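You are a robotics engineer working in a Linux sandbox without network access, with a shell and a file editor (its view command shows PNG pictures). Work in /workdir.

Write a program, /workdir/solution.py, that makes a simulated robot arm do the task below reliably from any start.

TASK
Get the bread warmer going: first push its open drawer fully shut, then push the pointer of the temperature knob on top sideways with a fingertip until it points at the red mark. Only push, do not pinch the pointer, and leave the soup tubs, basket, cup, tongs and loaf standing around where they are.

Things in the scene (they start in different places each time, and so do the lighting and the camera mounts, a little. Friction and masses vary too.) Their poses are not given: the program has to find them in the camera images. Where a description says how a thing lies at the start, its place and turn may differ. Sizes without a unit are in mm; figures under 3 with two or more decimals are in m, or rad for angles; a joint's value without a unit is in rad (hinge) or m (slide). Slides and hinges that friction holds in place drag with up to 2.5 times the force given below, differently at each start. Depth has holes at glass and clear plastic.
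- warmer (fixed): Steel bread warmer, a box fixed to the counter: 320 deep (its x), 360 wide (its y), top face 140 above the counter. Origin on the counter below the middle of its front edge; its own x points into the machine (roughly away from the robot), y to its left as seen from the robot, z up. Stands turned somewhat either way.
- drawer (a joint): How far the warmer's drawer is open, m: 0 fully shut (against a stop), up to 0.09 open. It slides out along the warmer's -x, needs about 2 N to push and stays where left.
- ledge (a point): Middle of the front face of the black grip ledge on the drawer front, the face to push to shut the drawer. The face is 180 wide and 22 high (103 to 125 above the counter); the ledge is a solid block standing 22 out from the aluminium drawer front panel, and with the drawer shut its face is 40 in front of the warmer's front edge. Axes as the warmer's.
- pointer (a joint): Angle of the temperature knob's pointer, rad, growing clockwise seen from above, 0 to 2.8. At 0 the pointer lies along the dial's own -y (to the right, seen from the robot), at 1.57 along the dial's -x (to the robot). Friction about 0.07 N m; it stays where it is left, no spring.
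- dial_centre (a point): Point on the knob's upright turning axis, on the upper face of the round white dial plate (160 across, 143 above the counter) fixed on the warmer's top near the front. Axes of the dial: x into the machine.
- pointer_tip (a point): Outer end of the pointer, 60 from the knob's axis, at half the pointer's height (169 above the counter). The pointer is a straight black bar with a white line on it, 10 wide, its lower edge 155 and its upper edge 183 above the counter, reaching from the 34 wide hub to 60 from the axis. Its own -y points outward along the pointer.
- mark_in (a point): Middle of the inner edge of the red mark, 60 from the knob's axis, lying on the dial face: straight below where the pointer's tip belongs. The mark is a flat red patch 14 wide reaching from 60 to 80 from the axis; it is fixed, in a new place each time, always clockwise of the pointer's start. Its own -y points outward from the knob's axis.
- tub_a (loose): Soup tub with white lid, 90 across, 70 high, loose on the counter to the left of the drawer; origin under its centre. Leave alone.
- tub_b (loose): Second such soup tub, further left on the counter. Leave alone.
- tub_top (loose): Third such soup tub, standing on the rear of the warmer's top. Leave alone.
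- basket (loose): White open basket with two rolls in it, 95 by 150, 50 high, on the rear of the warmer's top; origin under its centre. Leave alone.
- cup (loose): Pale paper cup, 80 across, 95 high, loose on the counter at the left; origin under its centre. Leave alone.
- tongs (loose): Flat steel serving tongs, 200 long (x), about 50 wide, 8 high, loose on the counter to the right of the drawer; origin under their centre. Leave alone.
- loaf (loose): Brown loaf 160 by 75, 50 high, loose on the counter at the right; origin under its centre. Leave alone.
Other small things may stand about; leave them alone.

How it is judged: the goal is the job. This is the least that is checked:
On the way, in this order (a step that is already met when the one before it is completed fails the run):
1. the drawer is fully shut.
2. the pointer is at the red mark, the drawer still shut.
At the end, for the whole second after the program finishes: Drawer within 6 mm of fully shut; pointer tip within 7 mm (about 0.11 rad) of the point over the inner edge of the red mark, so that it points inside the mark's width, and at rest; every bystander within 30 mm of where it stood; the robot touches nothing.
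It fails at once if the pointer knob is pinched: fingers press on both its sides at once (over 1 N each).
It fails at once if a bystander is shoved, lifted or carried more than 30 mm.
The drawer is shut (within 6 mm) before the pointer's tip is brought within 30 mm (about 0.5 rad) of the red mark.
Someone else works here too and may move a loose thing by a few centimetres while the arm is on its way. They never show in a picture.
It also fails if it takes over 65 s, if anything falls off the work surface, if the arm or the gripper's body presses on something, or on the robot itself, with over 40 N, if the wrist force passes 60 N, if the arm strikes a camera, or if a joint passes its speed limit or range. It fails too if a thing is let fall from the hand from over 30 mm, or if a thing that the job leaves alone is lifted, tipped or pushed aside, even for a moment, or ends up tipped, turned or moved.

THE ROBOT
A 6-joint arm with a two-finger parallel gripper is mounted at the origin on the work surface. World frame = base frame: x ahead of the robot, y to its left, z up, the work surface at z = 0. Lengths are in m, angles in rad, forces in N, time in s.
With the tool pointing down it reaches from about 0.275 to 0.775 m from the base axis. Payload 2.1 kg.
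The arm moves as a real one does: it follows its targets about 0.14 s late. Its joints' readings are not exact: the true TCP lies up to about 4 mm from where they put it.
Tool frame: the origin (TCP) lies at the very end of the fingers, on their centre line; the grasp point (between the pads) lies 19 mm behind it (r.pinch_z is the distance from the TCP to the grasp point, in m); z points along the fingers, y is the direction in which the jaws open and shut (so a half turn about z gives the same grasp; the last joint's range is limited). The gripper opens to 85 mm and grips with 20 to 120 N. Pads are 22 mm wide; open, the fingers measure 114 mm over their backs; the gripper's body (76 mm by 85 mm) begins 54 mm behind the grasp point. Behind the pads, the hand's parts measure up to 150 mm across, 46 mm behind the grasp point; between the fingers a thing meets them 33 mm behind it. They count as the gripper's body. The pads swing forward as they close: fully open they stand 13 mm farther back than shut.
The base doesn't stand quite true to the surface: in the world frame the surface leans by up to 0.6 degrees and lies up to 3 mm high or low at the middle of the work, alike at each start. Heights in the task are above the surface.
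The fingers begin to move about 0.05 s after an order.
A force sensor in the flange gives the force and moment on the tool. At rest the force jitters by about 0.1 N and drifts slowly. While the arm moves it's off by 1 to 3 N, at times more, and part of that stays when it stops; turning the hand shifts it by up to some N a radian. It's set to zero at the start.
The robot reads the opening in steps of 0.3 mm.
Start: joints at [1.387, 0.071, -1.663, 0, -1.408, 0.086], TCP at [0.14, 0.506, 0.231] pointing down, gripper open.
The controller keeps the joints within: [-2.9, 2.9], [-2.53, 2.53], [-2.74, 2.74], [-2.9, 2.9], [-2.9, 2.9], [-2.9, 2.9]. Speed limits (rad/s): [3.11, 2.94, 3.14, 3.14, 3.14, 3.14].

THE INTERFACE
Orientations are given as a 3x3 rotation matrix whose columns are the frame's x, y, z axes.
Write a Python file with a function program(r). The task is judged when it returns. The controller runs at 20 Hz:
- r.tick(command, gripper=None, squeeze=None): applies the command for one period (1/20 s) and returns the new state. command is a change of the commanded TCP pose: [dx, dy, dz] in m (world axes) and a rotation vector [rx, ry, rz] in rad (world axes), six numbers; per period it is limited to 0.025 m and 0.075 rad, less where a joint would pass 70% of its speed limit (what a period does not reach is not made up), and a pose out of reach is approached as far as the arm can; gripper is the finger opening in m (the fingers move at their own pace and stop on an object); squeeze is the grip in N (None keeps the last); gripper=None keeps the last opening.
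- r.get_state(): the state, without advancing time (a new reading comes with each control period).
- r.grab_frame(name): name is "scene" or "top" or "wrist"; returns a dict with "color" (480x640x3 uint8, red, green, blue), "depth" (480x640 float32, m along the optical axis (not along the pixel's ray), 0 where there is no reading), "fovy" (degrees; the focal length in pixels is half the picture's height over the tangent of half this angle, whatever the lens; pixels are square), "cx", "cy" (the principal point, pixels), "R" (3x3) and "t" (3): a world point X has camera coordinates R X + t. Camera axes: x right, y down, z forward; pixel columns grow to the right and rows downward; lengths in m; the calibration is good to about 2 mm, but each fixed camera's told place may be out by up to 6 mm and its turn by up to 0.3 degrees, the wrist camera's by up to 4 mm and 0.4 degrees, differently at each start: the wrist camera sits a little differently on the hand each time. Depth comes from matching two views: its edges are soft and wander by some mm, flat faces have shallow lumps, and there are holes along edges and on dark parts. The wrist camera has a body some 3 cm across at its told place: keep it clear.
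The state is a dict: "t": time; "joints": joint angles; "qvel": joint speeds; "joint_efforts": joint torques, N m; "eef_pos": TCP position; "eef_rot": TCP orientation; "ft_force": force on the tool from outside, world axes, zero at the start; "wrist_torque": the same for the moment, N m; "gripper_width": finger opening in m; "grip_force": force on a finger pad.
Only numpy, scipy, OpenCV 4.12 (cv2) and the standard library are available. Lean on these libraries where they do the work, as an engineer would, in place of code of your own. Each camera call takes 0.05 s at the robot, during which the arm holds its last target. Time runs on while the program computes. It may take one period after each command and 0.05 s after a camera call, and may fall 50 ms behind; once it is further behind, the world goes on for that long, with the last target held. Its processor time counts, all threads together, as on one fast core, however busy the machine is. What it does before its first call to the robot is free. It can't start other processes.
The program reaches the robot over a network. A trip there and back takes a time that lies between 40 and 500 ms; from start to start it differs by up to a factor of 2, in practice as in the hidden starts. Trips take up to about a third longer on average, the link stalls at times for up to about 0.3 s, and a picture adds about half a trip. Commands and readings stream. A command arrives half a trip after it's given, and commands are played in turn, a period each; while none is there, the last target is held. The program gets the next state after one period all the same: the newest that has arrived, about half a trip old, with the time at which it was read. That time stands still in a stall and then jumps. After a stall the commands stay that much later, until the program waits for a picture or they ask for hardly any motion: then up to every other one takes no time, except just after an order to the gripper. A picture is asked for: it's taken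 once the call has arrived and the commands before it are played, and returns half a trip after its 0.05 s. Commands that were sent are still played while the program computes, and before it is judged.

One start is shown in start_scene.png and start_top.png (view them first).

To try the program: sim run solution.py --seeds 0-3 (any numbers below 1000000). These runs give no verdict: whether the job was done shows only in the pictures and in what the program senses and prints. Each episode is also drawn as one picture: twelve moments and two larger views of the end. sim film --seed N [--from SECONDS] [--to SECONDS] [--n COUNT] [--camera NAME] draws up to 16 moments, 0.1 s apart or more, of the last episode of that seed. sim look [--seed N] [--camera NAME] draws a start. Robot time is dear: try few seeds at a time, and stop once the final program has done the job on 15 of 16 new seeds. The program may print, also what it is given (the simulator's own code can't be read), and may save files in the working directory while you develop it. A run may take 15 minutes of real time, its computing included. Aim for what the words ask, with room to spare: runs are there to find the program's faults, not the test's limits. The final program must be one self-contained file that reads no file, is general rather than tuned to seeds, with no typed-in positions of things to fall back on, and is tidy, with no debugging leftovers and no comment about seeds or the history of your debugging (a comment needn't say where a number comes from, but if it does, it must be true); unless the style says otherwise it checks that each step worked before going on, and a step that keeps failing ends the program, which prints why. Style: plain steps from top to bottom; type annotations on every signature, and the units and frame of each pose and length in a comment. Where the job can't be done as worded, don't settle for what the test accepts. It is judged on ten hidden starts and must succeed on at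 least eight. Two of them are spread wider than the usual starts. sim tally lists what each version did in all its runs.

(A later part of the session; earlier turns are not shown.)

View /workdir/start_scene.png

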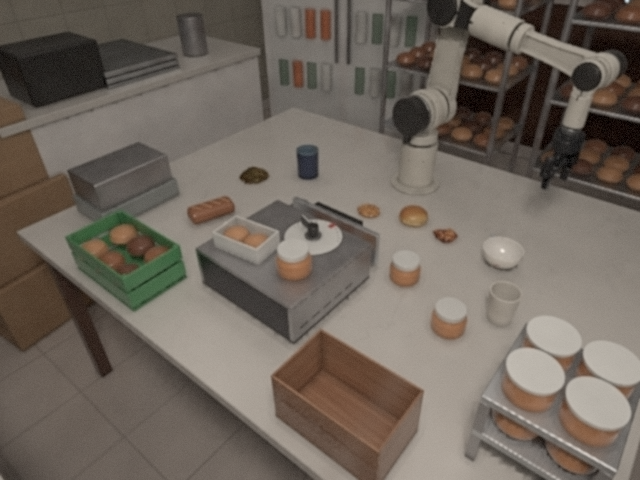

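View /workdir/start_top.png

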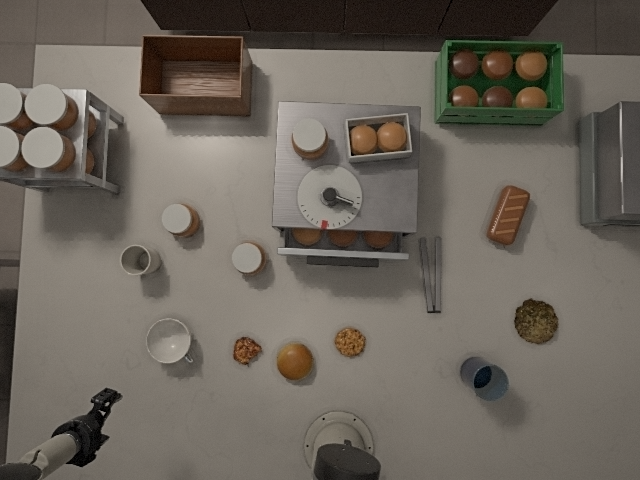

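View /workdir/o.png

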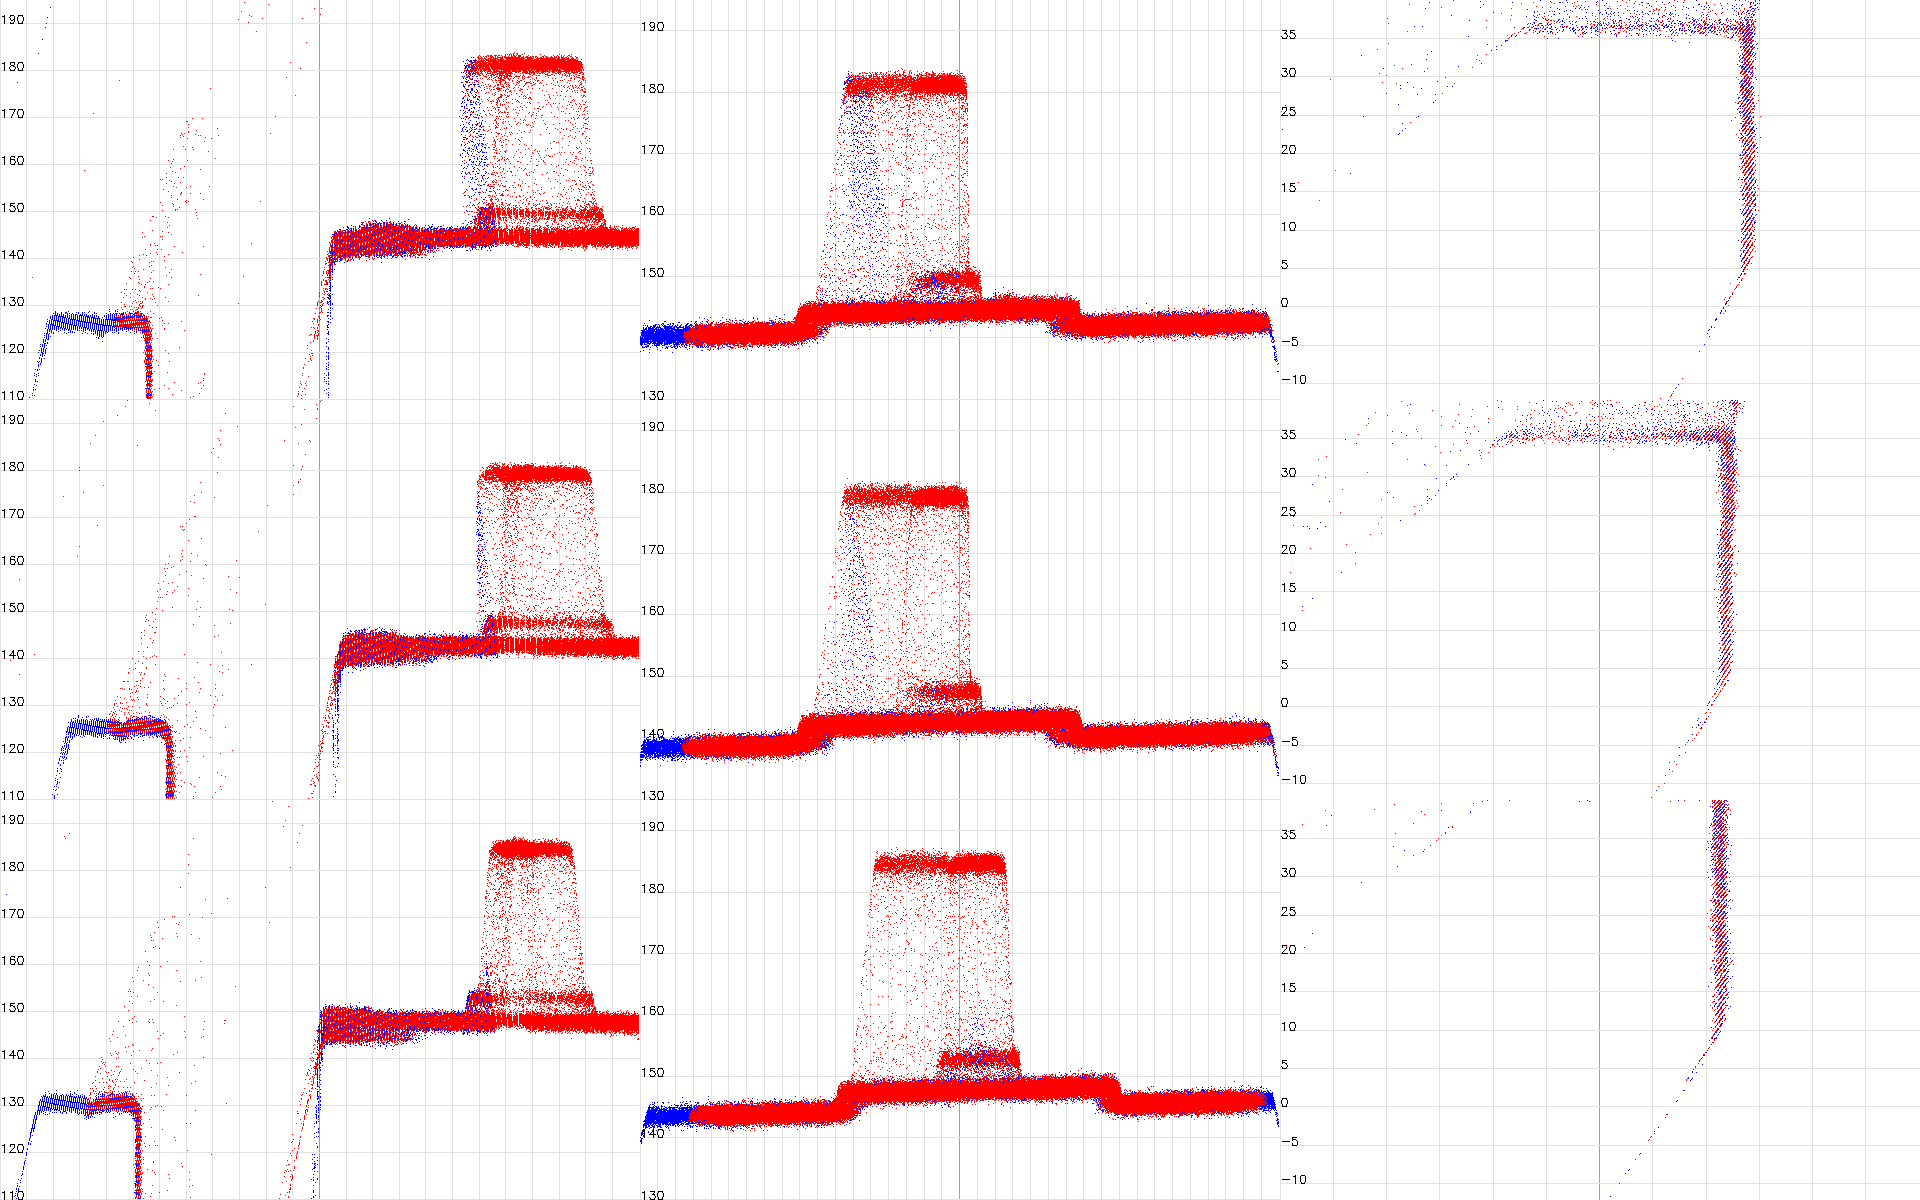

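```bash
cd /workdir; cat > solution.py <<'E'
"""Shut the bread warmer's drawer, then push its pointer round to the red mark.

Both pushes are made with the gripper shut and pointing straight down.

Lengths are in m, angles in rad, forces in N, times in s. Frames:
  world   the robot's base frame.
  warmer  origin at the middle of the front edge of the warmer's TOP face,
          x into the machine, y to the left, z up.
A yaw is the heading of a frame's x axis, anticlockwise from world x. A dial
angle grows clockwise seen from above and is 0 along the warmer's -y.
"""
from dataclasses import dataclass
from typing import Any

import cv2
import numpy as np
from scipy.spatial.transform import Rotation

Picture = dict[str, Any]  # as returned by r.grab_frame

# The warmer (m; heights are z in the warmer frame unless noted).
BOX_DEPTH, BOX_WIDTH = 0.320, 0.360
BOX_HEIGHT = 0.140  # above the counter
LEDGE_TOP = -0.015
LEDGE_SHUT = 0.040  # from the shut ledge's face to the warmer's front edge
DIAL_FACE = 0.003
KNOB_TOP = 0.040
POINTER_HALF_WIDTH = 0.005

# The shut fingers (m from the TCP, tool frame).
FINGER_HALF_X = 0.011
FINGER_HALF_Y = 0.0135

# TCP places (m, warmer frame).
DRAWER_VIEW = np.array([-0.100, 0.0, 0.150])
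DIAL_VIEW = np.array([-0.005, 0.0, 0.110])
TRAVEL_Z = 0.085  # clears the knob and the things on the warmer
LEDGE_PUSH_Z = -0.036
POINTER_PUSH_Z = 0.019
POINTER_PUSH_RADIUS = 0.047  # from the knob's axis

# Motion.
PERIOD = 0.05  # s
FAST, CAREFUL, PUSHING = 0.25, 0.10, 0.045  # mean TCP speeds, m/s
TURN_SPEED = 0.85  # mean yaw speed, rad/s
BUMP_FORCE = 20.0  # N, a change this large during a move is a collision
LAST_PUSH_TIME = 53.0  # s, a push begun later would not end in time

# Shutting the drawer.
LEDGE_STANDOFF = 0.016  # m between fingers and ledge on the way down
CREEP_ZONE = 0.009  # m either side of the expected stop
CREEP_STEP = 0.0003  # m per period
CREEP_LEAD = 0.0025  # m the target may run ahead of the last reading
STOP_FORCE = 11.0  # N, well above the drawer's drag
SHUT_TOLERANCE = 0.003  # m

# Turning the pointer (dial angles, rad).
POINTER_STANDOFF = 0.30  # between fingers and pointer on the way down
FIRST_PUSH_SHORT = 0.12  # a first push stops this far short of the mark
MARK_TOLERANCE = 0.035

# Plan views of the dial: square, warmer x along the rows and y along the columns.
PLAN_CELL = 0.0005  # m
PLAN_CORNER = np.array([-0.040, -0.150])  # m, warmer xy of the first cell
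PLAN_SHAPE = (440, 600)


class StepFailed(Exception):
    """A step did not work; the message says why."""


@dataclass
class Warmer:
    """Pose of the warmer frame."""

    origin: np.ndarray  # m, world
    yaw: float  # rad, world

    @property
    def axes(self) -> np.ndarray:
        """The warmer's axes as columns, world frame."""
        return Rotation.from_euler("z", self.yaw).as_matrix()

    def to_world(self, points: np.ndarray) -> np.ndarray:
        """Points in m, warmer frame to world."""
        return points @ self.axes.T + self.origin

    def from_world(self, points: np.ndarray) -> np.ndarray:
        """Points in m, world to warmer frame."""
        return (points - self.origin) @ self.axes


class Arm:
    """Moves the shut, downward-pointing gripper and tracks its commanded pose."""

    def __init__(self, r: Any) -> None:
        self.r = r
        self.state = r.get_state()
        self.position = np.array(self.state["eef_pos"])  # commanded TCP: m, world
        tool_x = self.state["eef_rot"][:, 0]
        self.yaw = float(np.arctan2(tool_x[1], tool_x[0]))  # commanded: rad, world

    def step(self, position: np.ndarray, yaw: float) -> None:
        """Command a TCP position (m, world) and yaw (rad, world) for one period."""
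        command = np.r_[position - self.position, 0.0, 0.0, yaw - self.yaw]
        self.state = self.r.tick(command, gripper=0.0, squeeze=40.0)
        self.position, self.yaw = position, yaw

    def follow(self, path: list[tuple[np.ndarray, float]]) -> None:
        """Play poses (m and rad, world), one a period; back out of a collision."""
        force_before = self.state["ft_force"]
        for done, pose in enumerate(path):
            self.step(*pose)
            if np.linalg.norm(self.state["ft_force"] - force_before) > BUMP_FORCE:
                for earlier in path[:done][::-1]:
                    self.step(*earlier)
                raise StepFailed("the hand met something unexpected")

    def move(self, position: np.ndarray, yaw: float, speed: float) -> None:
        """Go straight to a position (m, world) and yaw (rad, world) at speed (m/s)."""
        shift, turn = position - self.position, yaw - self.yaw
        duration = max(np.linalg.norm(shift) / speed, abs(turn) / TURN_SPEED)
        self.follow([(self.position + s * shift, self.yaw + s * turn) for s in ease(duration)])

    def move_to_height(self, z: float, speed: float) -> None:
        """Go straight up or down to height z (m, world) at speed (m/s)."""
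        self.move(np.r_[self.position[:2], z], self.yaw, speed)

    def settle(self) -> None:
        """Hold the target until the readings show the arm at rest on it."""
        for held in range(60):
            self.step(self.position, self.yaw)
            arrived = np.linalg.norm(self.state["eef_pos"] - self.position) < 0.004
            if held >= 4 and arrived and np.abs(self.state["qvel"]).max() < 0.01:
                return
        raise StepFailed("the arm did not reach its target")

    def look(self, position: np.ndarray, yaw: float) -> Picture:
        """Take a wrist picture with the TCP at position (m, world) and yaw (rad, world)."""
        self.move(position, yaw, FAST)
        self.settle()
        return self.r.grab_frame("wrist")


def ease(duration: float) -> np.ndarray:
    """Shares of a smooth move (0 to 1) reached after each period of duration (s)."""
    periods = max(6, int(np.ceil(duration / PERIOD)))
    return (1 - np.cos(np.linspace(0, np.pi, periods + 1)[1:])) / 2


# ---------------------------------------------------------------- seeing


def intrinsics(picture: Picture) -> np.ndarray:
    """The camera matrix, pixels."""
    focal = picture["depth"].shape[0] / 2 / np.tan(np.radians(picture["fovy"]) / 2)
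    return np.array([[focal, 0, picture["cx"]], [0, focal, picture["cy"]], [0, 0, 1]])


def world_points(picture: Picture) -> np.ndarray:
    """The point each pixel sees (m, world); NaN where there is no depth."""
    depth = np.where(picture["depth"] > 0, picture["depth"], np.nan)
    rows, columns = np.indices(depth.shape)
    rays = np.dstack([columns, rows, np.ones_like(rows)]) @ np.linalg.inv(intrinsics(picture)).T
    return (rays * depth[..., None] - picture["t"]) @ picture["R"]


def disc(size: int) -> np.ndarray:
    """A round structuring element, size pixels across."""
    return cv2.getStructuringElement(cv2.MORPH_ELLIPSE, (size, size))


def tidy(mask: np.ndarray, fill: int, strip: int) -> np.ndarray:
    """The mask with holes under fill pixels closed and parts under strip pixels dropped."""
    closed = cv2.morphologyEx(mask.astype(np.uint8), cv2.MORPH_CLOSE, disc(fill))
    return cv2.morphologyEx(closed, cv2.MORPH_OPEN, disc(strip)) > 0


def blobs(mask: np.ndarray) -> list[np.ndarray]:
    """The connected parts of a mask, largest first."""
    _, labels, stats, _ = cv2.connectedComponentsWithStats(mask.astype(np.uint8))
    return [labels == 1 + i for i in np.argsort(-stats[1:, cv2.CC_STAT_AREA])]


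def find_warmer(picture: Picture) -> Warmer:
    """Find the rectangle of the warmer's top face in the top camera's depth."""
    points = world_points(picture)
    z = points[..., 2]
    height = z - np.median(z[np.abs(z) < 0.03])  # m above the counter
    raised = (height > BOX_HEIGHT - 0.010) & (height < BOX_HEIGHT + 0.100)
    for blob in blobs(tidy(raised, fill=3, strip=21)):
        face = points[blob & (np.abs(height - BOX_HEIGHT) < 0.015)]
        if len(face) < 1000:
            continue
        centre, sides, degrees = cv2.minAreaRect(face[:, :2].astype(np.float32))
        if np.abs(np.sort(sides) - [BOX_DEPTH, BOX_WIDTH]).max() > 0.018:
            continue
        along_short_side = np.radians(degrees + (90 if sides[1] < sides[0] else 0))
        yaw = (along_short_side + np.pi / 2) % np.pi - np.pi / 2
        front = np.array(centre) - BOX_DEPTH / 2 * np.array([np.cos(yaw), np.sin(yaw)])
        return Warmer(np.r_[front, np.median(face[:, 2])], float(yaw))
    raise StepFailed("the warmer is not to be seen from above")


def front_x(points: np.ndarray, y_from: float, y_to: float) -> float:
    """x of the front edge of a level face where y_from < |y| < y_to (all m, warmer frame)."""
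    points = points[(np.abs(points[:, 1]) > y_from) & (np.abs(points[:, 1]) < y_to)]
    strips = np.floor(points[:, 1] / 0.005)
    fronts = [points[strips == strip, 0].min() for strip in np.unique(strips)]
    if len(fronts) < 8:
        raise StepFailed("the warmer's front is not to be seen from the wrist")
    return float(np.median(fronts))


def refine_warmer(picture: Picture, warmer: Warmer) -> Warmer:
    """Correct the top face's height and front edge from a wrist picture."""
    points = warmer.from_world(world_points(picture))
    x, y, z = np.moveaxis(points, 2, 0)
    beside_dial = (x > -0.02) & (np.abs(y) > 0.10) & (np.abs(y) < 0.16) & (np.abs(z) < 0.012)
    if beside_dial.sum() < 500:
        raise StepFailed("the warmer's top is not to be seen from the wrist")
    top = np.median(z[beside_dial])
    level = np.abs(z - top) < 0.005
    edge = front_x(points[level & tidy(level, fill=3, strip=5)], 0.07, 0.15)
    return Warmer(warmer.to_world(np.array([edge, 0.0, top])), warmer.yaw)


def drawer_opening(picture: Picture, warmer: Warmer) -> float:
    """How far the drawer is open (m), from the ledge and front edge in one wrist picture."""
    points = refine_warmer(picture, warmer).from_world(world_points(picture))
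    level = (np.abs(points[..., 2] - LEDGE_TOP) < 0.004) & (points[..., 0] > -0.15)
    return -front_x(points[level & tidy(level, fill=5, strip=5)], 0.02, 0.08) - LEDGE_SHUT


def free_place_on_ledge(picture: Picture, warmer: Warmer, x: float) -> float:
    """A y at which the fingers can go down at x and touch nothing (m, warmer frame)."""
    points = warmer.from_world(world_points(picture))
    z = points[..., 2]
    tall = (z > LEDGE_PUSH_Z - 0.012) & (z < TRAVEL_Z)
    things = points[tall & tidy(tall, fill=1, strip=5)]
    things = things[(things[:, 0] > x - 0.030) & (things[:, 0] < x + FINGER_HALF_X)]
    for y in (0.0, 0.03, -0.03, 0.06, -0.06):
        if np.sum(np.abs(things[:, 1] - y) < 0.035) < 30:
            return y
    raise StepFailed("something stands in front of the drawer's ledge")


def plan_view(picture: Picture, image: np.ndarray, warmer: Warmer, z: float) -> np.ndarray:
    """An image in the picture's pixels, redrawn on the level plane at z (m, warmer frame)."""
    axes = picture["R"] @ warmer.axes * PLAN_CELL
    corner = picture["R"] @ warmer.to_world(np.r_[PLAN_CORNER, z]) + picture["t"]
    to_pixels = intrinsics(picture) @ np.column_stack([axes[:, 1], axes[:, 0], corner])
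    flags = cv2.INTER_LINEAR | cv2.WARP_INVERSE_MAP
    return cv2.warpPerspective(image, to_pixels, PLAN_SHAPE[::-1], flags=flags)


def plan_points(mask: np.ndarray) -> np.ndarray:
    """The xy of a plan-view mask's cells (m, warmer frame)."""
    return np.argwhere(mask) * PLAN_CELL + PLAN_CORNER


def dial_angle(offset: np.ndarray) -> float:
    """Dial angle (rad) of an xy offset from the knob's axis (m, warmer frame)."""
    return float(np.pi / 2 + np.arctan2(offset[1], -offset[0]))


def find_knob(picture: Picture, warmer: Warmer) -> tuple[np.ndarray, float]:
    """The knob's axis (xy in m, warmer frame) and the pointer's dial angle (rad)."""
    z = warmer.from_world(world_points(picture))[..., 2]
    level = (np.abs(z - KNOB_TOP) < 0.012).astype(np.float32)
    outline = tidy(plan_view(picture, level, warmer, KNOB_TOP) > 0.5, fill=11, strip=5)
    for knob in blobs(outline):
        hub = tidy(knob, fill=1, strip=51)
        if not 0.0006 < hub.sum() * PLAN_CELL**2 < 0.0012:  # m^2
            continue
        axis = plan_points(hub).mean(axis=0)
        offsets = plan_points(knob) - axis
        radii = np.linalg.norm(offsets, axis=1)
        if 0.050 < radii.max() < 0.068:
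            return axis, dial_angle(offsets[radii > 0.025].mean(axis=0))
    raise StepFailed("the knob is not to be seen")


def find_mark(picture: Picture, warmer: Warmer, axis: np.ndarray) -> float:
    """Dial angle (rad) of the red mark about the knob's axis (xy in m, warmer frame)."""
    colour = cv2.GaussianBlur(plan_view(picture, picture["color"], warmer, DIAL_FACE), (5, 5), 0)
    redness = cv2.cvtColor(colour, cv2.COLOR_RGB2LAB)[..., 1].astype(float)
    cells = np.dstack(np.indices(PLAN_SHAPE)) * PLAN_CELL + PLAN_CORNER
    ring = np.abs(np.linalg.norm(cells - axis, axis=2) - 0.070) < 0.008
    redness = (redness - np.median(redness[ring])) * ring
    patches = blobs(redness > max(6.0, redness.max() / 2))
    if not patches or not 0.0001 < patches[0].sum() * PLAN_CELL**2 < 0.0004:  # m^2
        raise StepFailed("the red mark is not to be seen")
    return dial_angle(plan_points(patches[0]).mean(axis=0) - axis)


# ---------------------------------------------------------------- pushing


def creep_to_stop(arm: Arm, direction: np.ndarray, free_force: np.ndarray) -> bool:
    """Creep along a unit direction (world) and tell whether a hard stop was felt.

    free_force (N, world) is the reading out of contact. The target is kept close
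    to the last reading, which bounds the force however late the readings come.
    """
    start = arm.position
    for _ in range(int(8.0 / PERIOD)):
        if (free_force - arm.state["ft_force"]) @ direction > STOP_FORCE:
            return True
        if (arm.position - start) @ direction > 2 * CREEP_ZONE:
            break
        lead = (arm.position - arm.state["eef_pos"]) @ direction
        advance = CREEP_STEP if lead < CREEP_LEAD else 0.0
        arm.step(arm.position + advance * direction, arm.yaw)
    return False


def push_drawer(arm: Arm, warmer: Warmer, picture: Picture) -> bool:
    """Push the ledge seen in the picture home, rise clear, and tell if the stop was felt."""
    x_shut = -LEDGE_SHUT - FINGER_HALF_X  # TCP, m, warmer frame
    x_start = x_shut - drawer_opening(picture, warmer) - LEDGE_STANDOFF
    y = free_place_on_ledge(picture, warmer, x_start)
    inward = warmer.axes[:, 0]

    arm.move(warmer.to_world(np.array([x_start, y, TRAVEL_Z])), warmer.yaw, FAST)
    arm.move_to_height(warmer.origin[2] + LEDGE_PUSH_Z, CAREFUL)
    arm.settle()
    free_force = arm.state["ft_force"]

    nearly_shut = np.array([x_shut - CREEP_ZONE, y, LEDGE_PUSH_Z])
    arm.move(warmer.to_world(nearly_shut), warmer.yaw, PUSHING)
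    arm.settle()
    felt_stop = creep_to_stop(arm, inward, free_force)

    for _ in range(10):
        arm.step(arm.position - inward * LEDGE_STANDOFF / 10, arm.yaw)
    arm.move_to_height(warmer.origin[2] + TRAVEL_Z, FAST)
    return felt_stop


def finger_pose(warmer: Warmer, axis: np.ndarray, angle: float, sense: int) -> tuple[np.ndarray, float]:
    """TCP position (m, world) and yaw (rad, world) with a finger's back flat on the pointer.

    axis is the knob's (xy in m, warmer frame), angle the pointer's dial angle (rad),
    and sense is +1 to push clockwise or -1 to push back.
    """
    outward = np.array([-np.sin(angle), -np.cos(angle)])
    clockwise = np.array([-np.cos(angle), np.sin(angle)])
    xy = axis + POINTER_PUSH_RADIUS * outward - sense * (POINTER_HALF_WIDTH + FINGER_HALF_Y) * clockwise
    return warmer.to_world(np.r_[xy, POINTER_PUSH_Z]), warmer.yaw + np.pi / 2 - angle


def push_pointer(arm: Arm, warmer: Warmer, axis: np.ndarray, start: float, end: float, sense: int) -> None:
    """Go down behind dial angle start, sweep to end (rad), and rise clear.

    axis and sense are as for finger_pose.
    """

    def sweep(first: float, last: float) -> None:
        speed = min(PUSHING / POINTER_PUSH_RADIUS, TURN_SPEED)  # rad/s
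        shares = ease(abs(last - first) / speed)
        arm.follow([finger_pose(warmer, axis, first + s * (last - first), sense) for s in shares])

    behind = start - sense * POINTER_STANDOFF
    position, yaw = finger_pose(warmer, axis, behind, sense)
    arm.move(np.r_[position[:2], warmer.origin[2] + TRAVEL_Z], yaw, FAST)
    arm.move(position, yaw, CAREFUL)
    sweep(behind, end)
    arm.settle()
    sweep(end, end - sense * POINTER_STANDOFF / 2)
    arm.move_to_height(warmer.origin[2] + TRAVEL_Z, CAREFUL)


# ---------------------------------------------------------------- the job


def shut_drawer(arm: Arm, warmer: Warmer, picture: Picture) -> Picture:
    """Shut the drawer seen in the picture; return the dial view that shows it shut."""
    for _ in range(2):
        felt_stop = push_drawer(arm, warmer, picture)
        picture = arm.look(warmer.to_world(DIAL_VIEW), warmer.yaw)
        opening = drawer_opening(picture, warmer)
        print(f"drawer pushed: stop felt {felt_stop}, seen {opening * 1000:.1f} mm open")
        if opening < SHUT_TOLERANCE:
            return picture
    raise StepFailed("the drawer does not shut")


def turn_pointer(arm: Arm, warmer: Warmer, picture: Picture) -> Picture:
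    """Turn the pointer seen in the picture to the mark; return the view that shows it there.

    The first push from a side stops short. Where it leaves the pointer tells how far
    the pointer runs ahead of the planned angle, and the next push allows for that.
    """
    axis, pointer = find_knob(picture, warmer)
    mark = find_mark(picture, warmer, axis)
    print(f"pointer at {pointer:.3f} rad, mark at {mark:.3f} rad")
    run_ahead: dict[int, float] = {}  # rad, by sense of the push
    while abs(mark - pointer) > MARK_TOLERANCE:
        if arm.state["t"] > LAST_PUSH_TIME:
            raise StepFailed(f"out of time with the pointer {mark - pointer:.3f} rad off the mark")
        sense = 1 if mark > pointer else -1
        start = pointer - run_ahead.get(sense, 0.0)
        end = mark - run_ahead.get(sense, sense * FIRST_PUSH_SHORT)
        push_pointer(arm, warmer, axis, start, end, sense)
        picture = arm.look(warmer.to_world(DIAL_VIEW), warmer.yaw)
        _, pointer = find_knob(picture, warmer)
        print(f"pointer pushed: planned {end:.3f} rad, seen at {pointer:.3f} rad")
        if abs(pointer - end) > POINTER_STANDOFF:
            raise StepFailed("the pointer did not follow the finger")
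        run_ahead[sense] = pointer - end
    return picture


def program(r: Any) -> None:
    """Do the job, or stop and print why not."""
    arm = Arm(r)
    try:
        # 1. Find the warmer from above, then closely from the wrist.
        warmer = find_warmer(r.grab_frame("top"))
        view = warmer.to_world(DRAWER_VIEW)
        arm.move_to_height(view[2], FAST)
        picture = arm.look(view, warmer.yaw)
        warmer = refine_warmer(picture, warmer)

        # 2. Push the drawer shut.
        picture = shut_drawer(arm, warmer, picture)

        # 3. Push the pointer to the mark.
        picture = turn_pointer(arm, warmer, picture)

        # 4. With the hand clear above the warmer, see that the drawer is still shut.
        if drawer_opening(picture, warmer) > SHUT_TOLERANCE:
            raise StepFailed("the drawer has come open again")
        print("done: drawer shut, pointer at the mark")
    except StepFailed as reason:
        print(f"stopped: {reason}")
E
cat > t.py <<'E'
from solution import *
import pickle,time
for k in range(4): print(find_warmer(pickle.load(open(f'data/cap{k}.pkl','rb'))['top']))
for k in range(3):
    d=pickle.load(open(f'data/b{k}.pkl','rb')); t=time.process_time()
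    w0=find_warmer(d['top']); w=refine_warmer(d['w1'],w0); o=drawer_opening(d['w1'],w)
    ax,p=find_knob(d['w2'],w); print(w0,w,o,free_place_on_ledge(d['w1'],w,-.051-.016-o),ax,p,find_mark(d['w2'],w,ax),time.process_time()-t)
E
python3 t.py
cat > wrap.txt <<'E'

_program=program
def program(r):
    import pickle,os,time
    class W:
        def __init__(s): s.log=[]; s.fr=[]; s.c=np.zeros(6)
        def get_state(s): return r.get_state()
        def tick(s,c,**k):
            st=r.tick(c,**k); s.c=s.c+c; s.log.append(np.r_[st['t'],s.c,st['eef_pos'],st['ft_force'],st['joints']]); return st
        def grab_frame(s,n):
            f=r.grab_frame(n); s.fr.append(f); return f
    w=W(); _program(w); w.grab_frame('top')
    n=f'data/r{time.time_ns()}.pkl'; print(n)
    pickle.dump((np.array(w.log),w.fr),open(n,'wb'))
E
cat solution.py wrap.txt > dev.py
```

```text
Warmer(origin=array([ 0.5583365 , -0.07626085,  0.13999522]), yaw=0.09237011954560903)
Warmer(origin=array([ 0.52543551, -0.11428374,  0.13904529]), yaw=-0.3775026850445684)
Warmer(origin=array([ 0.61834022, -0.01579355,  0.13631126]), yaw=0.3077405810786975)
Warmer(origin=array([0.55798394, 0.0450195 , 0.1437764 ]), yaw=0.27162345616531547)
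Warmer(origin=array([0.55156984, 0.14203759, 0.13845435]), yaw=0.12589824408289219) Warmer(origin=array([0.5566428 , 0.14267966, 0.14139656]), yaw=0.12589824408289219) 0.0664450224309239 0.0 [ 0.07837368 -0.01196447] 0.46768891289560743 2.1708203778078285 0.5255353829999998
Warmer(origin=array([0.58116086, 0.08176974, 0.13765468]), yaw=-0.23209049425877026) Warmer(origin=array([0.58840453, 0.0800577 , 0.13967019]), yaw=-0.23209049425877026) 0.06200458114458813 0.0 [ 0.07881711 -0.01001326] 0.4326775325799195 1.8880434315836072 0.3586630450000001
Warmer(origin=array([ 0.55051479, -0.0471471 ,  0.13733545]), yaw=-0.044838977483391496) Warmer(origin=array([ 0.55175006, -0.04720253,  0.14478753]), yaw=-0.044838977483391496) 0.06682759181157902 0.0 [0.079511   0.00957437] 0.14597667936639414 1.493370256150664 0.3821280530000002
```

```bash
cd /workdir; sim run dev.py --seeds 0-1
```

```text
seed 0: ran (24.06 s, 0.4 s of it while the program computed)
  peaks (forces smoothed over 0.04 s; joint_speed as a share of its limit): {'wrist_N': 16.39, 'joint_speed': 0.43}
  printed:
    drawer pushed: stop felt True, seen -1.3 mm open
    pointer at 0.559 rad, mark at 2.254 rad
    pointer pushed: planned 2.134 rad, seen at 2.081 rad
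    pointer pushed: planned 2.306 rad, seen at 2.251 rad
    done: drawer shut, pointer at the mark
    data/r1799218555011521449.pkl
seed 1: ran (23.43 s, 0.34 s of it while the program computed)
  peaks (forces smoothed over 0.04 s; joint_speed as a share of its limit): {'wrist_N': 15.32, 'joint_speed': 0.42}
  printed:
    drawer pushed: stop felt True, seen -1.7 mm open
    pointer at 0.317 rad, mark at 1.782 rad
    pointer pushed: planned 1.662 rad, seen at 1.731 rad
    pointer pushed: planned 1.712 rad, seen at 1.782 rad
    done: drawer shut, pointer at the mark
    data/r1799218554932210991.pkl
seed 0 drawn, picture: /workdir/pics/film_9_0.png
seed 1 drawn, picture: /workdir/pics/film_9_1.png
2 run
```

View /workdir/pics/film_9_0.png

```bash
cd /workdir; cat > a.py <<'E'
from solution import *
import pickle,sys
np.set_printoptions(precision=2,suppress=True,linewidth=200)
L,F=pickle.load(open(sys.argv[1],'rb')); w=refine_warmer(F[1],find_warmer(F[0]))
p0=np.array([0.13986,0.50582,0.23086])
C=w.from_world(L[:,1:4]+p0)*1000; M=w.from_world(L[:,7:10])*1000; f=L[:,10:13]@w.axes
for i in range(90,len(L),3): print(f'{L[i,0]:.2f}',C[i],M[i],f[i],L[i,-1].round(2))
ims=[x['color'][...,::-1] for x in F[1:-1]][:4]
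cv2.imwrite('o.png',np.vstack([np.hstack(ims[:2]),np.hstack(ims[2:])]))
E
python3 a.py data/r1799218555011521449.pkl
```

View /workdir/o.png

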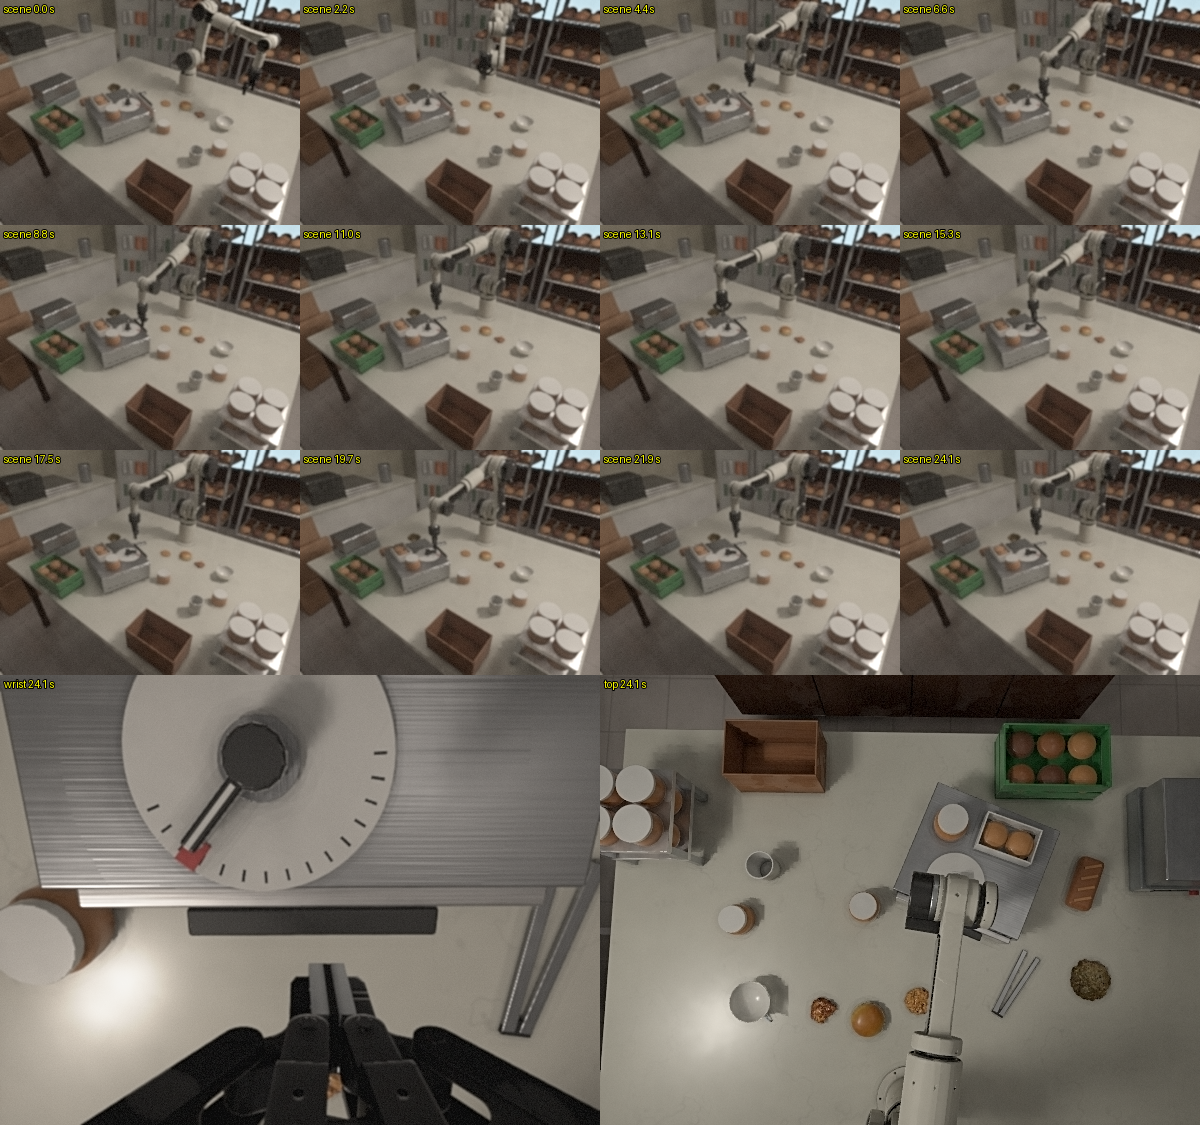

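```text
4.88 [-107.45    0.    -24.45] [-107.6     0.16   -2.09] [ 5.91 -4.42  0.61] 0.31
5.03 [-107.45    0.    -34.11] [-107.69    0.13  -19.85] [ 5.88 -4.17 -0.22] 0.31
5.18 [-107.45    0.    -36.01] [-107.71    0.13  -31.23] [ 5.39 -5.01 -0.3 ] 0.31
5.33 [-107.45    0.    -36.01] [-107.54    0.18  -35.03] [ 5.33 -4.   -0.18] 0.31
5.48 [-107.21    0.    -36.01] [-107.26    0.3   -35.21] [ 5.35 -4.    0.18] 0.31
5.63 [-103.68    0.    -36.01] [-107.31    0.29  -35.44] [ 5.06 -4.04  0.33] 0.31
5.78 [-96.55   0.   -36.01] [-105.14    0.55  -35.74] [ 5.25 -4.42  0.33] 0.31
5.93 [-87.1    0.   -36.01] [-98.58   0.47 -35.6 ] [ 5.39 -3.6   0.22] 0.3
6.08 [-77.04   0.   -36.01] [-89.88   0.26 -35.77] [-7.94 -1.97  5.54] 0.3
6.23 [-68.19   0.   -36.01] [-80.15   0.19 -35.84] [ 1.37 -4.05  1.94] 0.29
6.38 [-62.14   0.   -36.01] [-70.84   0.15 -35.87] [ 2.03 -3.73  1.6 ] 0.29
6.53 [-60.     0.   -36.01] [-64.     0.13 -35.89] [ 1.94 -4.61  1.04] 0.28
6.68 [-60.     0.   -36.01] [-60.78   0.13 -35.89] [ 2.58 -4.06 -0.26] 0.28
6.83 [-59.7    0.   -36.01] [-60.39   0.14 -35.85] [ 1.51 -4.55 -3.09] 0.28
6.98 [-58.8    0.   -36.01] [-59.97   0.2  -35.62] [ 1.62 -4.6  -3.01] 0.28
7.13 [-57.9    0.   -36.01] [-58.99   0.22 -35.56] [ 1.53 -4.69 -2.36] 0.28
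7.28 [-57.     0.   -36.01] [-58.02   0.22 -35.56] [ 2.23 -4.52 -2.29] 0.28
7.43 [-56.1    0.   -36.01] [-57.18   0.21 -35.57] [ 2.16 -4.75 -2.28] 0.28
7.58 [-55.2    0.   -36.01] [-56.31   0.21 -35.57] [ 2.51 -4.34 -2.16] 0.28
7.73 [-54.3    0.   -36.01] [-55.42   0.2  -35.57] [ 2.12 -4.07 -2.08] 0.28
7.88 [-53.4    0.   -36.01] [-54.53   0.2  -35.58] [ 2.27 -4.52 -1.71] 0.28
8.03 [-52.5    0.   -36.01] [-53.64   0.2  -35.58] [ 2.12 -4.67 -1.87] 0.28
8.18 [-51.6    0.   -36.01] [-52.74   0.19 -35.58] [ 2.15 -4.45 -1.74] 0.28
8.33 [-50.7    0.   -36.01] [-51.85   0.19 -35.59] [ 2.26 -5.18 -1.41] 0.27
8.48 [-49.8    0.   -36.01] [-50.95   0.18 -35.59] [ 2.09 -4.82 -1.46] 0.27
8.63 [-48.9    0.   -36.01] [-50.05   0.18 -35.59] [ 2.18 -5.02 -2.12] 0.27
8.78 [-48.     0.   -36.01] [-49.26   0.16 -35.6 ] [ 0.24 -3.95 -0.38] 0.27
8.93 [-47.1    0.   -36.01] [-49.24   0.13 -35.6 ] [-6.44 -2.74  3.92] 0.27
9.08 [-51.9    0.   -36.01] [-49.24   0.13 -35.6 ] [-9.96 -3.04  7.84] 0.27
9.23 [-56.7    0.   -36.01] [-49.73   0.09 -35.51] [ 5.24 -4.21 -0.19] 0.27
9.38 [-61.5    0.   -36.01] [-54.84  -0.08 -35.36] [ 5.71 -3.97 -0.23] 0.28
9.53 [-63.1    0.   -24.45] [-59.9    0.12 -35.33] [ 6.12 -4.05 -0.43] 0.28
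9.68 [-63.1    0.    24.49] [-62.94   0.16 -33.73] [ 6.22 -4.21 -1.02] 0.28
9.83 [-63.1    0.    73.44] [-64.76  -0.33  -9.2 ] [ 5.18 -3.59 -1.57] 0.28
9.98 [-59.21   0.    86.67] [-62.69   0.26  42.33] [ 3.44 -3.45 -0.81] 0.28
10.13 [-19.52   0.   103.74] [-61.26   0.68  79.41] [ 5.46 -3.64 -0.42] 0.28
10.28 [ -5.     0.   109.99] [-45.21   1.19  95.66] [ 3.38 -4.72 -0.42] 0.27
10.43 [ -5.     0.   109.99] [-12.76   0.91 107.02] [ 6.97 -3.72  0.38] 0.26
10.58 [ -5.     0.   109.99] [ -6.44   0.3  108.21] [ 5.14 -4.2   0.21] 0.25
10.73 [ -5.     0.   109.99] [ -5.67   0.5  110.73] [ 5.25 -4.23 -0.16] 0.25
11.32 [ -4.07  -0.18 109.74] [ -5.04   0.2  110.49] [ 4.8  -4.42 -0.53] 0.25
11.47 [  0.69  -1.14 108.42] [ -4.34   0.06 110.41] [ 4.8  -4.2  -0.94] 0.24
11.62 [  9.08  -2.83 106.11] [ -0.63  -0.76 109.48] [ 4.5  -4.25  0.21] 0.18
11.77 [ 20.33  -5.09 103.  ] [  6.92  -2.28 107.37] [ 4.76 -3.81  0.08] 0.06
11.92 [33.42 -7.73 99.39] [ 17.49  -4.42 104.37] [ 5.69 -2.28  0.86] -0.1
12.07 [ 47.13 -10.48  95.6 ] [ 29.87  -6.96 100.75] [ 4.74 -1.87 -0.3 ] -0.29
12.22 [ 60.21 -13.12  91.99] [42.92 -9.59 97.13] [ 3.82 -1.75  0.71] -0.49
12.37 [ 71.46 -15.38  88.88] [ 56.12 -12.29  93.3 ] [ 2.88  0.   -0.92] -0.69
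12.52 [ 79.85 -17.07  86.56] [ 67.88 -14.7   89.85] [ 1.64  0.79 -0.42] -0.86
12.67 [ 84.61 -18.03  85.25] [ 77.22 -16.55  87.14] [ 1.27 -0.69 -0.41] -1.0
12.82 [ 85.54 -18.22  84.17] [ 83.17 -17.7   85.41] [ 1.35 -0.25 -0.2 ] -1.09
12.97 [ 85.54 -18.22  72.57] [ 85.05 -18.11  84.43] [ 1.44 -0.19  0.56] -1.12
13.12 [ 85.54 -18.22  51.99] [ 86.15 -17.91  77.3 ] [0.83 0.33 1.18] -1.13
13.27 [ 85.54 -18.22  31.42] [ 85.65 -18.    58.14] [0.63 0.43 0.2 ] -1.13
13.42 [ 85.54 -18.22  19.82] [ 85.26 -18.07  36.89] [1.57 0.93 0.22] -1.13
13.57 [ 85.08 -18.27  18.99] [ 85.06 -18.11  22.77] [ 1.12  0.02 -0.43] -1.13
13.72 [ 82.69 -18.47  18.99] [ 85.13 -18.1   19.43] [1.53 0.22 0.02] -1.12
13.87 [ 78.36 -18.54  18.99] [ 83.32 -18.44  18.92] [1.28 0.03 0.52] -1.08
14.02 [ 72.29 -18.01  18.99] [ 79.65 -18.92  19.11] [ 2.05 -0.23  0.16] -1.0
14.17 [ 64.9  -16.34  18.99] [ 74.09 -18.62  19.13] [2.73 0.2  0.88] -0.89
14.32 [ 56.81 -13.07  18.99] [ 67.62 -17.46  19.24] [ 6.5  -1.38 -1.49] -0.75
14.47 [48.78 -7.99 18.99] [ 59.76 -14.65  19.28] [ 7.9  -1.69 -1.33] -0.57
14.62 [41.61 -1.23 18.99] [ 51.69 -10.09  19.35] [ 7.72 -3.57 -2.24] -0.38
14.77 [35.92  6.74 18.99] [44.21 -3.86 19.41] [ 7.61 -3.79 -0.57] -0.17
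14.92 [32.05 15.18 18.99] [37.98  3.66 19.46] [ 7.28 -6.78 -2.31] 0.04
15.07 [29.93 23.29 18.99] [33.4  11.9  19.48] [ 5.43 -6.82  0.14] 0.24
15.22 [29.2  30.37 18.99] [30.59 20.11 19.47] [ 3.86 -7.7   0.18] 0.42
15.38 [29.33 35.9  18.99] [29.08 27.84 19.49] [ 5.22 -9.03  1.15] 0.59
15.52 [29.76 39.58 18.99] [28.88 33.45 19.51] [ 1.44 -8.82  1.41] 0.71
15.67 [30.05 41.28 18.99] [29.13 37.76 19.49] [ 1.83 -7.67  1.34] 0.8
15.82 [30.07 41.39 18.99] [29.49 40.09 19.46] [ 0.93 -8.02  1.56] 0.85
15.97 [30.07 41.39 18.99] [29.81 40.9  19.43] [ 1.06 -7.53  1.  ] 0.87
16.12 [29.98 40.89 18.99] [29.92 41.23 19.42] [ 0.88 -7.66  1.19] 0.87
16.27 [29.32 35.76 18.99] [29.99 41.27 19.43] [ 3.75 -8.1   0.67] 0.86
16.40 [29.22 33.87 19.82] [30.15 38.88 19.31] [ 4.37 -7.09  0.11] 0.79
16.57 [29.22 33.87 31.42] [30.   35.15 19.77] [ 4.98 -5.58 -0.16] 0.72
16.72 [29.22 33.87 51.99] [28.6  34.27 23.98] [ 4.54 -5.14 -1.37] 0.71
16.87 [29.22 33.87 72.57] [29.12 34.29 40.97] [ 5.88 -6.17 -0.4 ] 0.71
17.02 [29.22 33.87 84.17] [29.61 34.31 63.8 ] [ 4.72 -5.77  0.98] 0.71
17.17 [25.95 30.63 87.38] [29.72 34.27 79.27] [ 4.94 -5.8   0.54] 0.71
17.32 [12.11 16.94 97.49] [28.6  33.35 85.23] [ 5.36 -5.58 -0.41] 0.69
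17.47 [ -1.73   3.24 107.61] [19.89 25.   91.21] [ 6.42 -4.75 -1.4 ] 0.57
17.62 [ -5.     0.   109.99] [  5.95  10.79 102.92] [ 5.46 -3.44 -0.46] 0.39
17.77 [ -5.     0.   109.99] [ -2.64   1.73 111.04] [ 4.75 -4.48 -0.36] 0.28
17.92 [ -5.     0.   109.99] [ -4.38   0.38 111.2 ] [ 5.61 -3.48 -0.3 ] 0.25
18.07 [ -5.     0.   109.99] [ -4.8    0.27 110.56] [ 5.66 -3.45  0.4 ] 0.25
18.35 [  8.41  10.23 100.28] [ -4.95   0.26 110.03] [ 5.51 -4.28  0.35] 0.25
18.50 [27.79 25.   86.23] [  5.02   7.26 104.42] [ 4.06 -5.83  0.31] 0.35
18.65 [29.5  26.3  81.73] [22.3  20.96 89.2 ] [ 5.13 -4.34 -1.27] 0.48
18.80 [29.5  26.3  66.31] [28.05 25.69 81.34] [ 4.81 -4.76  0.35] 0.53
18.95 [29.5  26.3  44.65] [29.88 26.29 72.31] [ 5.28 -4.75  0.38] 0.54
19.10 [29.5  26.3  26.19] [29.5  26.3  51.44] [ 5.   -5.42  0.53] 0.54
19.25 [29.5  26.3  18.99] [29.1  26.32 31.18] [ 4.34 -5.65  0.02] 0.54
19.40 [29.23 29.79 18.99] [29.03 26.41 20.83] [ 5.27 -5.84 -0.8 ] 0.55
19.55 [29.57 38.21 18.99] [29.21 28.78 19.69] [ 5.32 -6.   -0.33] 0.6
19.70 [31.31 46.45 18.99] [29.13 35.82 19.31] [ 5.16 -6.91 -0.84] 0.75
19.85 [32.42 49.76 18.99] [30.57 44.22 19.25] [  3.57 -10.67   0.68] 0.93
20.00 [32.42 49.76 18.99] [31.9  49.04 19.19] [ 3.18 -9.09  2.74] 1.03
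20.15 [32.42 49.76 18.99] [32.09 49.76 19.27] [ 2.43 -9.04  2.  ] 1.05
20.30 [32.42 49.76 18.99] [32.12 49.79 19.31] [ 1.32 -8.5   1.65] 1.05
20.45 [31.22 46.17 18.99] [32.2  49.89 19.32] [ 1.64 -8.49  1.22] 1.05
20.60 [30.29 42.5  18.99] [31.91 48.4  19.13] [ 5.31 -6.75 -0.08] 0.99
20.75 [30.29 42.5  26.19] [30.78 44.4  19.31] [ 4.15 -6.97 -0.34] 0.92
20.90 [30.29 42.5  44.65] [29.69 43.07 23.32] [ 4.64 -6.75 -1.83] 0.9
21.05 [30.29 42.5  66.31] [30.1  43.01 39.69] [ 4.11 -7.04 -0.63] 0.89
21.20 [30.29 42.5  81.73] [30.62 43.01 61.45] [ 5.06 -6.88  0.58] 0.89
21.35 [29.85 41.97 85.31] [30.77 42.96 78.59] [ 5.02 -6.92  0.59] 0.89
21.50 [23.65 34.5  89.7 ] [30.12 42.43 84.8 ] [ 4.93 -6.16 -1.22] 0.88
21.65 [12.65 21.25 97.49] [25.59 37.09 88.26] [ 4.78 -4.72 -0.2 ] 0.8
21.80 [  1.65   8.   105.29] [15.93 25.38 95.45] [ 5.54 -4.86 -0.14] 0.62
21.95 [ -4.56   0.54 109.68] [  5.15  12.03 104.05] [ 5.37 -4.02  0.04] 0.43
22.10 [ -5.     0.   109.99] [ -2.24   2.83 110.02] [ 5.49 -4.88  0.88] 0.3
22.15 [ -5.     0.   109.99] [ -3.37   1.4  110.95] [ 5.24 -3.97 -0.43] 0.28
22.41 [ -5.     0.   109.99] [ -4.8    0.32 110.62] [ 5.66 -3.46 -0.07] 0.25
```

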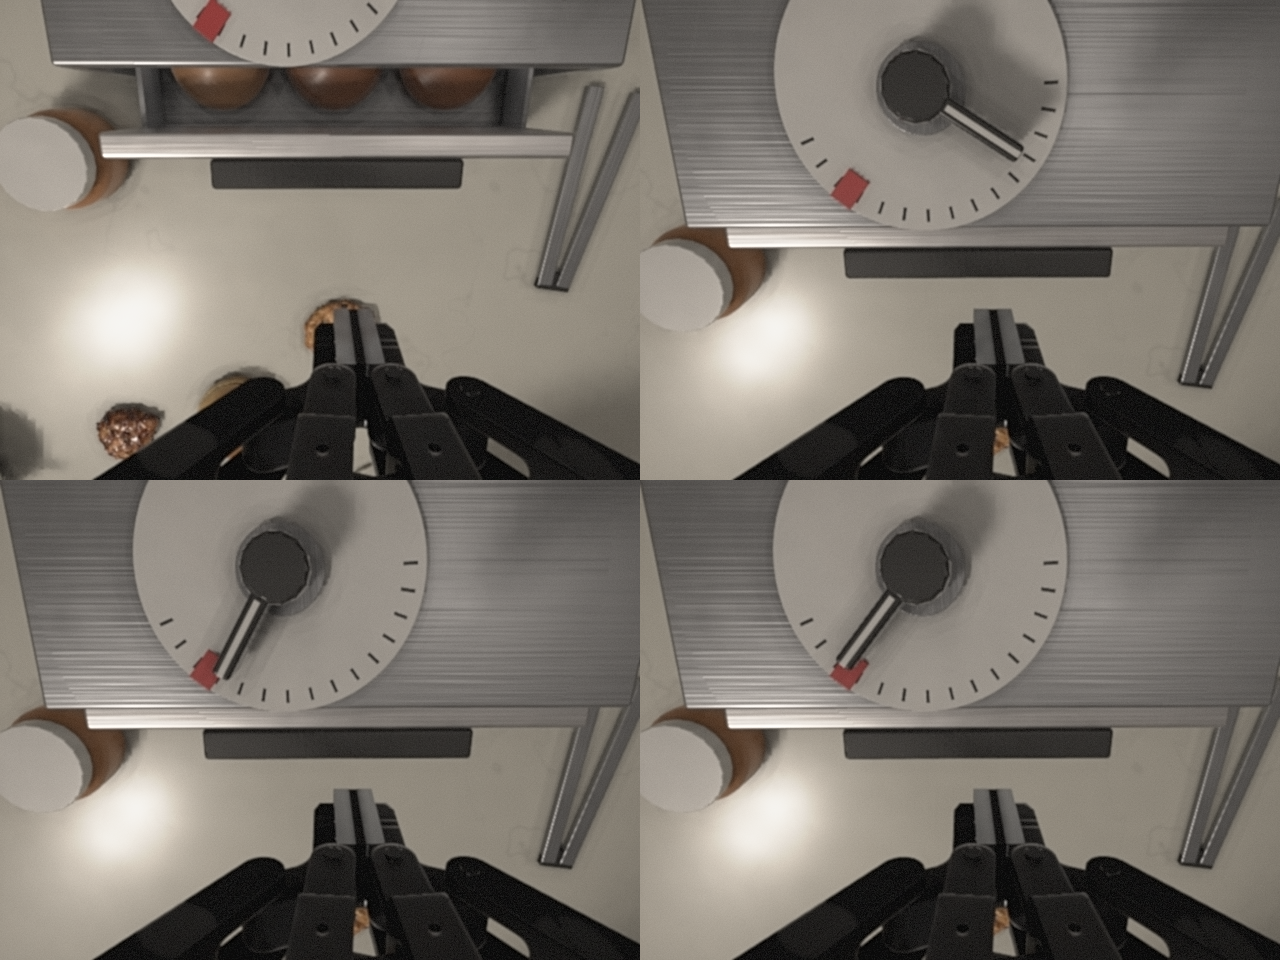

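```bash
cd /workdir; cat > k.py <<'E'
import pickle,glob,numpy as np
L=np.vstack([pickle.load(open(f,'rb'))[0] for f in glob.glob('data/r*.pkl')])
q=L[:,13:];P=L[:,7:10]; r=np.hypot(P[:,0],P[:,1])
B=lambda a,b,c:np.stack([np.ones_like(a),np.sin(a),np.cos(a),np.sin(a-b),np.cos(a-b)],-1)
print(np.ptp(q[:,1]-q[:,2]-q[:,4]),np.ptp(q[:,1]+q[:,2]+q[:,4]))
for s1 in(1,-1):
  A=B(q[:,1],s1*q[:,2],0); c=np.linalg.lstsq(A,np.c_[r,P[:,2]],rcond=None)[0]; print(s1,c.T.round(3),np.abs(A@c-np.c_[r,P[:,2]]).std(0))
  a,b=np.meshgrid(np.linspace(-2.5,2.5,900),np.linspace(-2.74,0,900)); Z=B(a,s1*b,0)@c
  for z in(.1,.16,.225,.25,.29): m=np.abs(Z[...,1]-z)<.002; print(z,Z[m][:,0].max().round(3))
E
python3 k.py
```

```text
0.014203678542056064 2.3706703126959408
1 [[ 0.001  0.344 -0.003  0.51  -0.001]
 [-0.032 -0.     0.346  0.     0.505]] [4.11234602e-04 1.27007362e-05]
0.1 0.844
0.16 0.832
0.225 0.814
0.25 0.806
0.29 0.791
-1 [[ 0.479  0.128  0.063  0.029  0.123]
 [-0.21  -0.914  0.696  0.187  0.492]] [0.00208397 0.00770202]
0.1 0.742
0.16 0.74
0.225 0.737
0.25 0.736
0.29 0.734
```

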